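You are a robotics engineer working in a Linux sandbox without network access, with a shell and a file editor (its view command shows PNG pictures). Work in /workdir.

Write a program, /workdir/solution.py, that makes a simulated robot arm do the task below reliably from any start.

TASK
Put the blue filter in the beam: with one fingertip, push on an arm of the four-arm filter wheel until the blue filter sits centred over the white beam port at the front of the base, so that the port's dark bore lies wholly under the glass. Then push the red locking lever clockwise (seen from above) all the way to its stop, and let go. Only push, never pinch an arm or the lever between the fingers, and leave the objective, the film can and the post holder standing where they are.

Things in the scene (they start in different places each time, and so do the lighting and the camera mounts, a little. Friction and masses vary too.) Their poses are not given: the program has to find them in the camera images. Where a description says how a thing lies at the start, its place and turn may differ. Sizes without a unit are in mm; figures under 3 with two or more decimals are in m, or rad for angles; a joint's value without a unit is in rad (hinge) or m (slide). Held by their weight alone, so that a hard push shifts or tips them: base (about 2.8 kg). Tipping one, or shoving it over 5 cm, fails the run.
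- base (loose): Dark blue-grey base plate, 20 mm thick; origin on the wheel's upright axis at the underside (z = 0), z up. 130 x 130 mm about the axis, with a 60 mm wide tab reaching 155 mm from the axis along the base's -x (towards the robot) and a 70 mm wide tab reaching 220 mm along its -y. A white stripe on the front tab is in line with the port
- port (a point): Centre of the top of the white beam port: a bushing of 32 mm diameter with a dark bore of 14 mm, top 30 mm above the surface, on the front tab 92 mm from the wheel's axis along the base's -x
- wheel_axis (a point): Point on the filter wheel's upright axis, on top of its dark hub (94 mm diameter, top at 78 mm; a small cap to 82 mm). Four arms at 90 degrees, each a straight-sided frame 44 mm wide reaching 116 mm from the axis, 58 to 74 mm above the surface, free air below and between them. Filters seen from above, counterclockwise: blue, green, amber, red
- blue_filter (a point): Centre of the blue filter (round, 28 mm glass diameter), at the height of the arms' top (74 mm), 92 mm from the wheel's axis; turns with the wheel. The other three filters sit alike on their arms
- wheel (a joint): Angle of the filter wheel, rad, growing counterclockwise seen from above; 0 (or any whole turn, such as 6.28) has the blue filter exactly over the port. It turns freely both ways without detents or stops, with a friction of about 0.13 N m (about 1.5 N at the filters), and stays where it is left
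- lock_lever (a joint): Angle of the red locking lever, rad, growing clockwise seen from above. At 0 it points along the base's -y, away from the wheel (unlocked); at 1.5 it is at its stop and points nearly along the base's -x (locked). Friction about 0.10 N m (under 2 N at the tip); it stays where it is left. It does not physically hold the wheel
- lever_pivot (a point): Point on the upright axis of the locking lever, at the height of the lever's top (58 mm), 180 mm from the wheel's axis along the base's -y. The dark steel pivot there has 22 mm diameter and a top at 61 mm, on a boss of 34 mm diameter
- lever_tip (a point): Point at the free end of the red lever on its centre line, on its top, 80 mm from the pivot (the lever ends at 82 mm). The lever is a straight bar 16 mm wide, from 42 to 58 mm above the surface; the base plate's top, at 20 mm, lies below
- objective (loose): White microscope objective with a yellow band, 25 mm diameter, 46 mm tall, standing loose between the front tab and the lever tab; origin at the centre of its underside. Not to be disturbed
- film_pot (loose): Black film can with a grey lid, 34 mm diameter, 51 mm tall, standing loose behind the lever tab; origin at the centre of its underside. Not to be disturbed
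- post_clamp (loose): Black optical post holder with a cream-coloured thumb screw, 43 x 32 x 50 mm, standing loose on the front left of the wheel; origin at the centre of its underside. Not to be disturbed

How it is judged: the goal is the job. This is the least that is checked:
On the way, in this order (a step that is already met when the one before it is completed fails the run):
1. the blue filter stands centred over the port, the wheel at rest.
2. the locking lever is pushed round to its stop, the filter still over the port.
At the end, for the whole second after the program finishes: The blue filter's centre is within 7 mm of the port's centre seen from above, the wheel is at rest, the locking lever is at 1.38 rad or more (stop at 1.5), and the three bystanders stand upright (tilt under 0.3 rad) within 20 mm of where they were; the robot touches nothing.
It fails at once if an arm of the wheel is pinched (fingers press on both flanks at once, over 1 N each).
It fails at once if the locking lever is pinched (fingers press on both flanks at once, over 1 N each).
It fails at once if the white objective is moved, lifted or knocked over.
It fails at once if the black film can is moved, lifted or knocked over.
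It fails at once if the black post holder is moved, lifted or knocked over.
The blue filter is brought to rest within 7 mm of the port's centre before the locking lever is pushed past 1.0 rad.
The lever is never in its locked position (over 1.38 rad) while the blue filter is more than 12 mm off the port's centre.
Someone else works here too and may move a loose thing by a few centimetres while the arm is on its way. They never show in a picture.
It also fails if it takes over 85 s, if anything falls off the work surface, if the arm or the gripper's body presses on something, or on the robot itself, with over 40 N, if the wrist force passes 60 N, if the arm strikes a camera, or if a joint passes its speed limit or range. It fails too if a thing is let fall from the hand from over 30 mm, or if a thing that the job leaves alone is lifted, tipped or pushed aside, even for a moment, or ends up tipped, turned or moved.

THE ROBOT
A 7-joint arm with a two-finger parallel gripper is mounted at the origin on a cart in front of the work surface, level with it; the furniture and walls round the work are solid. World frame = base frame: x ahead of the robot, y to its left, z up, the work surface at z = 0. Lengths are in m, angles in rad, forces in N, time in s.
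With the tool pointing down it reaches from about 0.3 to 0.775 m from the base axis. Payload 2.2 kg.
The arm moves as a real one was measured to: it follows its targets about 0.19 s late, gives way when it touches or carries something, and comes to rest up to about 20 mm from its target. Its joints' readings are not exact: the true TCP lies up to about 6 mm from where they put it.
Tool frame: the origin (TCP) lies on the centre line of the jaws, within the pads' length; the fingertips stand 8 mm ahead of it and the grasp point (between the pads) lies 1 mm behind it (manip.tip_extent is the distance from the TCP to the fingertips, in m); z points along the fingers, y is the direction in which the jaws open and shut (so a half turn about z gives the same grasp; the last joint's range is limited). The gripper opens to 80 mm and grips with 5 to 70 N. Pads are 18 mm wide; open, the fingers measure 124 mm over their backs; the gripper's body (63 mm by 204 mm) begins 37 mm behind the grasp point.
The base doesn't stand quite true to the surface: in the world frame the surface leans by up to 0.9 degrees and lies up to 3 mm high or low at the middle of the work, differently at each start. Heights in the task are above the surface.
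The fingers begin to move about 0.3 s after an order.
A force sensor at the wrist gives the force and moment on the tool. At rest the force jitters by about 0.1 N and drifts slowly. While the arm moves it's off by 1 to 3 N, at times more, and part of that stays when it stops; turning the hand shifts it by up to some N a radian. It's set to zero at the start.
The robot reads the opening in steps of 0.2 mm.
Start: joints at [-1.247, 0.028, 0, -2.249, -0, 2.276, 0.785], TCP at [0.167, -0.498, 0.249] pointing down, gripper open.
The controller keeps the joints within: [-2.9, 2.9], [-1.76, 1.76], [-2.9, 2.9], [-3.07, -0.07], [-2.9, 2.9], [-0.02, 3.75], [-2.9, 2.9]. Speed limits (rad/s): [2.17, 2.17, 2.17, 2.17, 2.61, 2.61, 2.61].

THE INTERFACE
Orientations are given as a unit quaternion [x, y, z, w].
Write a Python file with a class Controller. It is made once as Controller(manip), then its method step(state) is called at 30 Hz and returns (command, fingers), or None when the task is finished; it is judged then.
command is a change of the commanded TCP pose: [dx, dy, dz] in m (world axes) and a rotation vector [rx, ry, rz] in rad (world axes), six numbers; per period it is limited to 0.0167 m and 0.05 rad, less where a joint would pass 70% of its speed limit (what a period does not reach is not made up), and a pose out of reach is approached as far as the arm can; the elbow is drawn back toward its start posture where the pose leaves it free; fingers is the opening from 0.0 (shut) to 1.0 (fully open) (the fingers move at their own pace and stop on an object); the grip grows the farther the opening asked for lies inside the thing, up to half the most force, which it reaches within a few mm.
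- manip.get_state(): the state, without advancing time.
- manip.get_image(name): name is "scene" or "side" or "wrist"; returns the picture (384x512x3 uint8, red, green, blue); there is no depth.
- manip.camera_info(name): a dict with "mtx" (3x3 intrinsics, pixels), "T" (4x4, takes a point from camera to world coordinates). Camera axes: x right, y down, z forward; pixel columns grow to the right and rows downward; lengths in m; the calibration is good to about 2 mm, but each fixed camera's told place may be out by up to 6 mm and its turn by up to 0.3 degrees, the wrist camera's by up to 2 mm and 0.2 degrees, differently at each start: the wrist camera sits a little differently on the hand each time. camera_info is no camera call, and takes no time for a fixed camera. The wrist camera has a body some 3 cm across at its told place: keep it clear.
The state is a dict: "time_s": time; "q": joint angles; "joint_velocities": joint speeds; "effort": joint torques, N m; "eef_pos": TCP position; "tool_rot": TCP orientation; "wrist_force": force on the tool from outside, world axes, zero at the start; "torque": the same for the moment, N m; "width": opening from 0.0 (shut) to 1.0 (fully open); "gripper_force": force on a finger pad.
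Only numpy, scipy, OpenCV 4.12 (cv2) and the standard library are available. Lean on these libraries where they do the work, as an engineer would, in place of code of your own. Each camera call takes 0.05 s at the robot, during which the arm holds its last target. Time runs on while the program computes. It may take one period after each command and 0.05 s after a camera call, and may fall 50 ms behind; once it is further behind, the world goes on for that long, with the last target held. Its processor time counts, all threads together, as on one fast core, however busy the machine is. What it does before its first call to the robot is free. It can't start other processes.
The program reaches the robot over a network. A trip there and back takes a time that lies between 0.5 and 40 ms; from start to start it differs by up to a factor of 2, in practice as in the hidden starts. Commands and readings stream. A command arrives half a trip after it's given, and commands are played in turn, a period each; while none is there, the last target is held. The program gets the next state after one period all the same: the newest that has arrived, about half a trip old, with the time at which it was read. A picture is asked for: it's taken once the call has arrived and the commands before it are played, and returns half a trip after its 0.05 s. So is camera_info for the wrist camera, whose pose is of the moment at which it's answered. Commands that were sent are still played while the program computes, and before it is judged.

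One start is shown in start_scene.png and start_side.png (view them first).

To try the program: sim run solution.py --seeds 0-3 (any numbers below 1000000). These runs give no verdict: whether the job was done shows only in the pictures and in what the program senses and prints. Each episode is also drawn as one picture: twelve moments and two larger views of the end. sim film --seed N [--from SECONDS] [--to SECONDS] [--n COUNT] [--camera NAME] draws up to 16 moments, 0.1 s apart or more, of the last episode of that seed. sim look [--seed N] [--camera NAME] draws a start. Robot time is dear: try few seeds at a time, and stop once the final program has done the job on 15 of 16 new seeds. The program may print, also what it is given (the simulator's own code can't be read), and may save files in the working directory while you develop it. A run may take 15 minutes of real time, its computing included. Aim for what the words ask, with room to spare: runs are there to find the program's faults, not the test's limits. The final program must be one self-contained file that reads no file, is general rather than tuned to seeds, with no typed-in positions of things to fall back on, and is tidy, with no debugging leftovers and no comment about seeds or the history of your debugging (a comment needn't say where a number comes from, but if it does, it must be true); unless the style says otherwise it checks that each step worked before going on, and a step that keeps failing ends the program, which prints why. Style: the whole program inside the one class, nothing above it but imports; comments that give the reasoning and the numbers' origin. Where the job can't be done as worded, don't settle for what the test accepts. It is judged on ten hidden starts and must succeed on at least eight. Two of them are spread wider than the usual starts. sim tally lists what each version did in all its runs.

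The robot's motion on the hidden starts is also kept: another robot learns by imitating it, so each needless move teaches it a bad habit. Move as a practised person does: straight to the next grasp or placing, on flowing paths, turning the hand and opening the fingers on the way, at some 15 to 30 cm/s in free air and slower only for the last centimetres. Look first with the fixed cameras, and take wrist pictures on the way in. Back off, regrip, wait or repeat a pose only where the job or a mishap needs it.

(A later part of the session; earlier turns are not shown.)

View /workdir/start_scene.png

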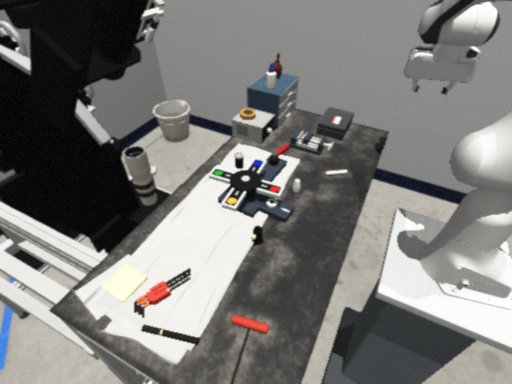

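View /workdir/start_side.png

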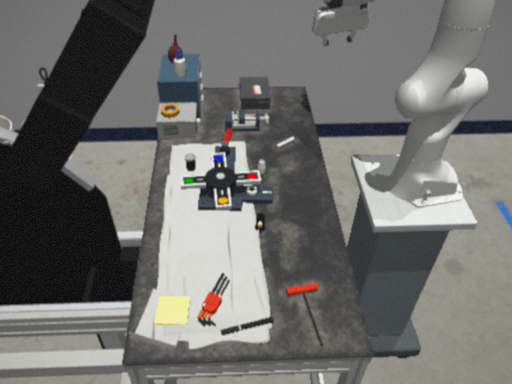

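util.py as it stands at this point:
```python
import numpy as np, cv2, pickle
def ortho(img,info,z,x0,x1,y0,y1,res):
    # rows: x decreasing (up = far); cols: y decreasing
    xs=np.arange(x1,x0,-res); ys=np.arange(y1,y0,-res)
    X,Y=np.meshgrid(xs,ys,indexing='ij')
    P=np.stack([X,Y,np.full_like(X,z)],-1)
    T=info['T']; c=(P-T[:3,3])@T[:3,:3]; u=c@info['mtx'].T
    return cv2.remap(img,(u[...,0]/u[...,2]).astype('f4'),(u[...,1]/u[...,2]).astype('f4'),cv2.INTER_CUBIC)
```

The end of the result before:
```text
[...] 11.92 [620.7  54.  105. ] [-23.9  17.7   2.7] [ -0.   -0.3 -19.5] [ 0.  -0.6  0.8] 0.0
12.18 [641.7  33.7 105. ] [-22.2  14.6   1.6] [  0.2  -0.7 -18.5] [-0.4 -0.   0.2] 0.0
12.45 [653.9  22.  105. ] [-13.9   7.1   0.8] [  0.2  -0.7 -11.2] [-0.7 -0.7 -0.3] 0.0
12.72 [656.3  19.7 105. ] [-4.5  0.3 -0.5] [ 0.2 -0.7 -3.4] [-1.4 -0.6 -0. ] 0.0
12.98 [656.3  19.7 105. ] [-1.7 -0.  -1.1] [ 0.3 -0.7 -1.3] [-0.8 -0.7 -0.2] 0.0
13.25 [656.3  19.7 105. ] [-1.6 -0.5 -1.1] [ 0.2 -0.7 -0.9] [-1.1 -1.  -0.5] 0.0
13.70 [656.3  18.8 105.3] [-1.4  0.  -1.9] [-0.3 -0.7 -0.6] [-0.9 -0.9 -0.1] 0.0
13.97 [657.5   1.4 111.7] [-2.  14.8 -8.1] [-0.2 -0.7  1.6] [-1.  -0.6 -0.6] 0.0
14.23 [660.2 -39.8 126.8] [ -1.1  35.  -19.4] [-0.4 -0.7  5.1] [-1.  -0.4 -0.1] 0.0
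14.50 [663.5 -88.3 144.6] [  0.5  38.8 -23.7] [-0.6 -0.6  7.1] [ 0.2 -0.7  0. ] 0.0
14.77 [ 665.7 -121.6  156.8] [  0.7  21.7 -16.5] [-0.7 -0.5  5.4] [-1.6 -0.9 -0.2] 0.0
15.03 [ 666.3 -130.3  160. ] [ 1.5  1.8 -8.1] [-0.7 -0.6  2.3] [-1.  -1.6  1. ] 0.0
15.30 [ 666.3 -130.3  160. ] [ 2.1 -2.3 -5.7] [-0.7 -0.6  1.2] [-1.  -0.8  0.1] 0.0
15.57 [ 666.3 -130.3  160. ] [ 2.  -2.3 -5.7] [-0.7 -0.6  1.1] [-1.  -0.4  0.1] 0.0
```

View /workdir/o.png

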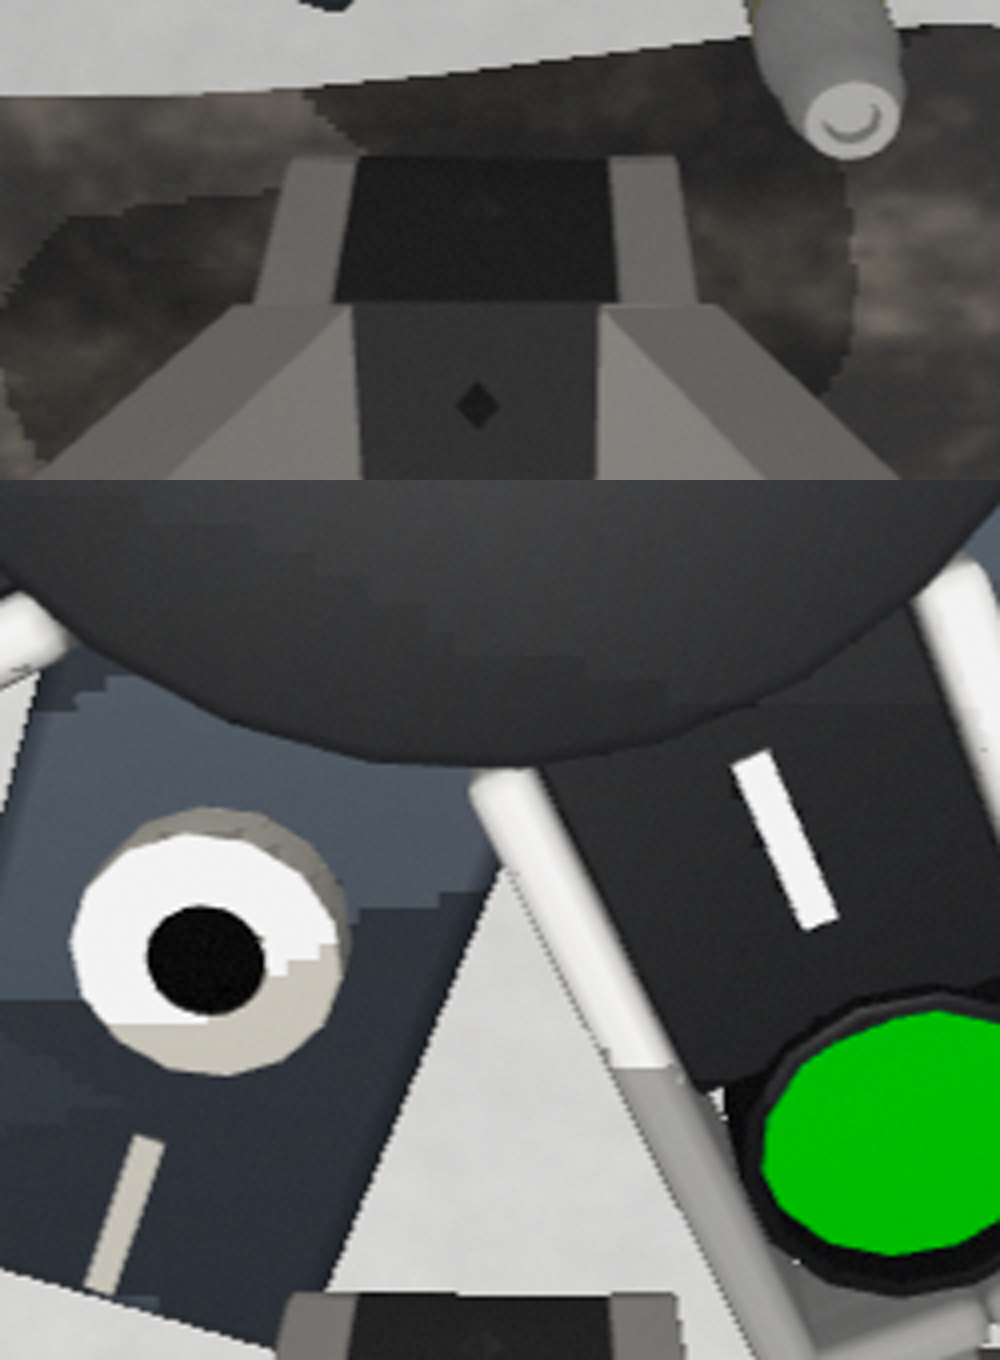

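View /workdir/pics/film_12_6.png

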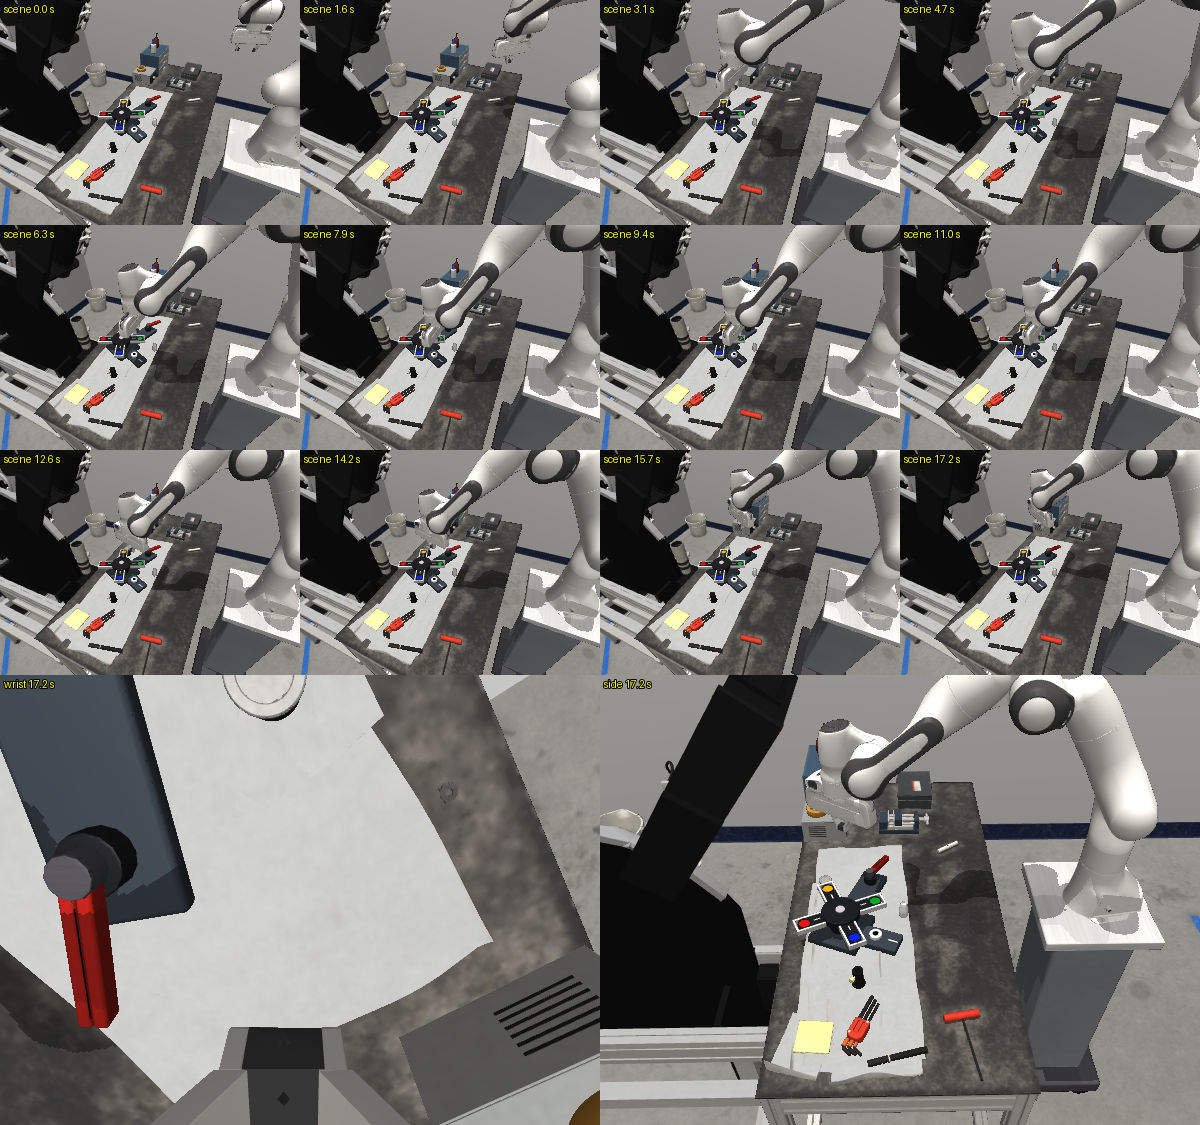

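```bash
cd /workdir; cat > v5.py <<'E'
from util import *
from scipy.spatial.transform import Rotation as R
from scipy.optimize import least_squares
from scipy.signal import lfilter
np.set_printoptions(precision=2,suppress=True,linewidth=170)
def TT(st):
    T=np.eye(4);T[:3,:3]=R.from_quat(st['tool_rot']).as_matrix();T[:3,3]=st['eef_pos'];return T
d=pickle.load(open('data/p0.pkl','rb'));H=np.linalg.inv(TT(d['st']))@d['wrist'][1]['T']
def ell(img):
    hsv=cv2.cvtColor(img,cv2.COLOR_RGB2HSV);o={}
    for k,h0 in enumerate((116,62,23)):
        dh=np.abs((hsv[...,0].astype(int)-h0+90)%180-90)
        m=((dh<11)&(hsv[...,1]>200)&(hsv[...,2]>100)).astype('u1')
        cs,_=cv2.findContours(m,0,1)
        if cs:
            c=max(cs,key=len)[:,0]
            if len(c)>60 and c.min()>0 and c[:,0].max()<511:o[k]=c
    return o
def back(px,T,K,z):
    d=np.c_[px,np.ones(len(px))]@np.linalg.inv(K).T@T[:3,:3].T
    return T[:3,3]+d*((z-T[2,3])/d[:,2:])
for n in (0,1):
    log,pics=pickle.load(open(f'data/q{n}.pkl','rb'))
    for c,img,inf,a,b,e in pics:
        if c!='wrist':continue
        for k,px in ell(img).items():
            s=''
            for st in (a,b):
                P=back(px,TT(st)@H,inf['mtx'],.074)[:,:2]*1e3
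                el=cv2.fitEllipse(P.astype('f4')); s+=f'{np.array(el[0])} {np.array(el[1])}   '
            print(n,round(b['time_s'],2),k,s,'z',round(b['eef_pos'][2],3))
    t=np.array([l[0]['time_s'] for l in log]);P=np.array([l[0]['eef_pos'] for l in log]);Q=np.array([l[1] for l in log])
    tt=np.arange(0,t[-1],1/300);Qi=np.stack([np.interp(tt,t+1/30,Q[:,i]) for i in range(3)],1)
    def res(x):
        a=1-np.exp(-1/300/x[1]);y=lfilter([a],[1,a-1],Qi-Qi[0],axis=0)+Qi[0]
        return (np.stack([np.interp(t-x[0],tt,y[:,i]) for i in range(3)],1)-P).ravel()
    r=least_squares(res,[.05,.14],diff_step=1e-2);print('delay,tau',r.x*1e3,r.fun.reshape(-1,3).std(0)*1e3,np.abs(r.fun).max())
log,pics=pickle.load(open(f'data/q1.pkl','rb'))
img,inf=pics[7][1:3]
cv2.imwrite('o.png',np.hstack([ortho(img,inf,z,.49,.69,.01,.21,.00025) for z in (.02,.082)])[...,::-1])
E
python3 v5.py
```

View /workdir/o.png

```text
0 2.41 1 [402.17 149.74] [25.16 26.45]   [402.09 170.41] [25.22 26.55]    z 0.251
0 2.82 1 [402.71 150.1 ] [25.78 27.42]   [405.93 161.79] [25.79 27.43]    z 0.253
0 4.22 1 [403.76 150.64] [25.54 27.6 ]   [403.77 150.64] [25.54 27.6 ]    z 0.25
0 4.22 2 [487.02  47.23] [26.5  27.67]   [487.03  47.23] [26.5  27.67]    z 0.25
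0 4.78 1 [403.34 150.87] [25.73 27.67]   [405.08 150.61] [24.97 26.87]    z 0.232
0 4.78 2 [486.94  47.09] [26.45 27.8 ]   [486.21  49.81] [25.68 27.  ]    z 0.232
0 6.19 1 [402.47 152.42] [25.79 27.78]   [402.48 152.41] [25.8  27.79]    z 0.16
0 8.08 1 [401.03 153.26] [25.54 28.03]   [401.04 153.24] [25.53 28.03]    z 0.104
0 13.47 2 [486.11  46.32] [24.85 28.  ]   [486.11  46.32] [24.85 28.  ]    z 0.105
delay,tau [161.04  43.27] [4.42 2.09 2.79] 0.01881273058806726
1 2.42 1 [579.69  65.44] [25.81 26.6 ]   [591.27  89.98] [25.86 26.61]    z 0.255
1 2.82 0 [627.63 189.3 ] [25.51 27.02]   [632.09 201.22] [25.57 27.06]    z 0.25
1 2.82 1 [580.66  65.84] [26.04 27.52]   [587.62  76.64] [26.06 27.54]    z 0.25
1 4.22 0 [628.34 189.94] [25.86 27.1 ]   [628.54 189.85] [25.84 27.08]    z 0.246
1 4.22 1 [581.77  66.42] [25.36 27.11]   [581.84  66.46] [25.35 27.1 ]    z 0.246
1 4.78 0 [628.44 190.33] [25.93 27.1 ]   [627.36 188.12] [25.25 26.37]    z 0.23
1 4.78 1 [581.67  66.4 ] [25.39 27.3 ]   [581.87  67.45] [24.75 26.59]    z 0.23
1 6.19 0 [627.12 192.  ] [25.76 27.29]   [627.16 191.94] [25.74 27.28]    z 0.157
1 6.19 1 [580.55  67.7 ] [25.55 27.34]   [580.58  67.73] [25.53 27.33]    z 0.157
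1 8.1 1 [579.32  68.13] [25.23 27.56]   [579.34  68.14] [25.22 27.55]    z 0.103
1 13.47 2 [703.58  20.18] [25.61 27.33]   [703.56  20.19] [25.61 27.3 ]    z 0.104
delay,tau [142.58  55.44] [3.61 2.11 2.66] 0.012848588806602612
```

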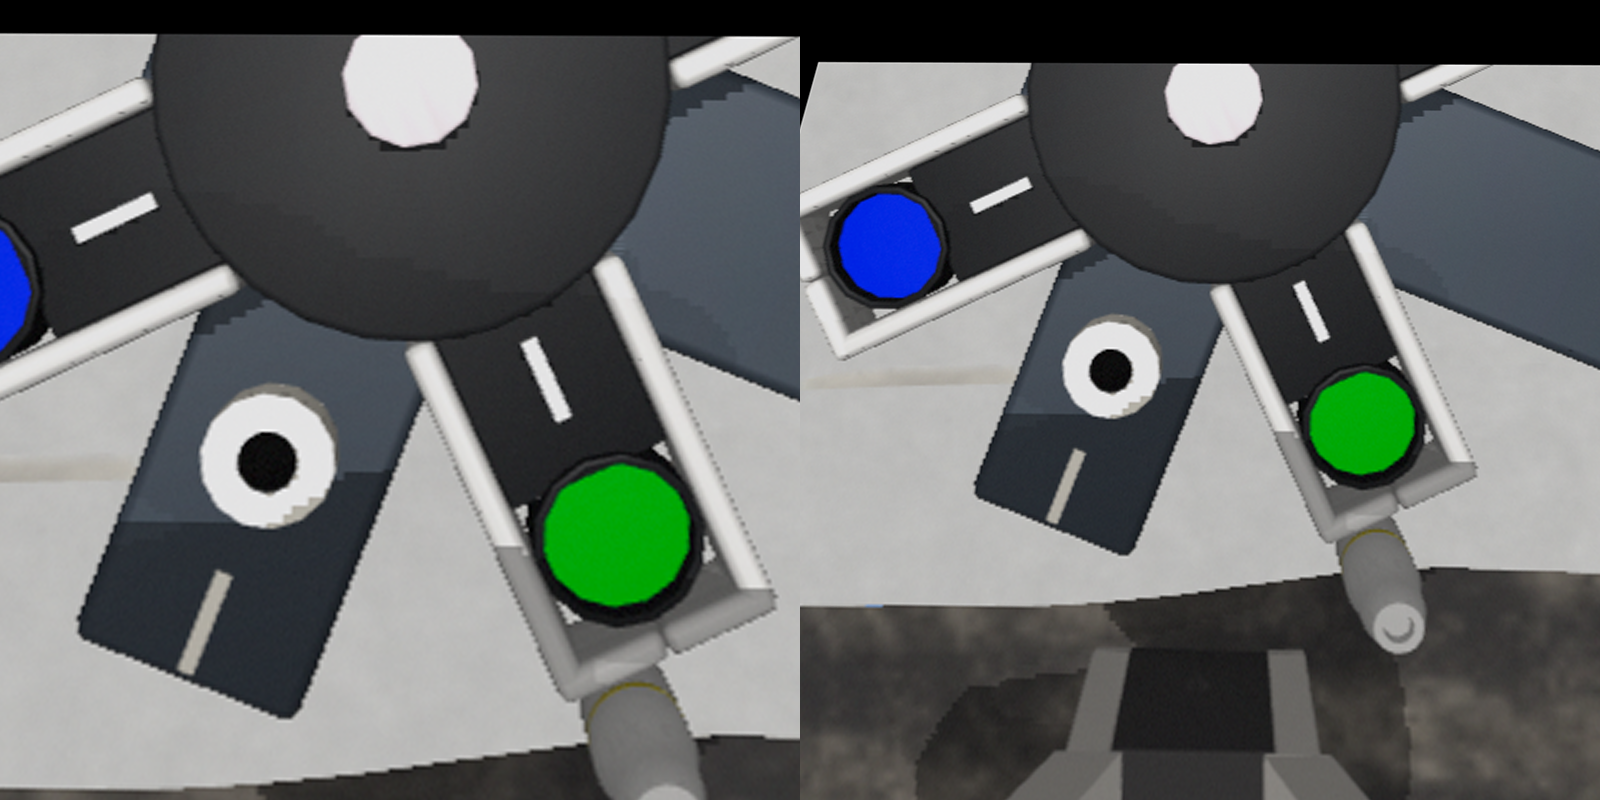

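```bash
cd /workdir; cat > v6.py <<'E'
from util import *
d=pickle.load(open('data/p3.pkl','rb'))
rows=[]
for z in (0.0,0.04,0.07,0.1):
    r=[]
    for c in ('scene','side'):
        o=ortho(*d[c],z,0.35,0.85,-0.55,-0.05,0.001)
        for k in range(0,500,100): o[k,::4]=(0,255,0);o[::4,k]=(0,255,0)
        r.append(o)
    rows.append(np.vstack(r))
cv2.imwrite('o.png',np.hstack(rows)[...,::-1])
E
python3 v6.py
```

View /workdir/o.png

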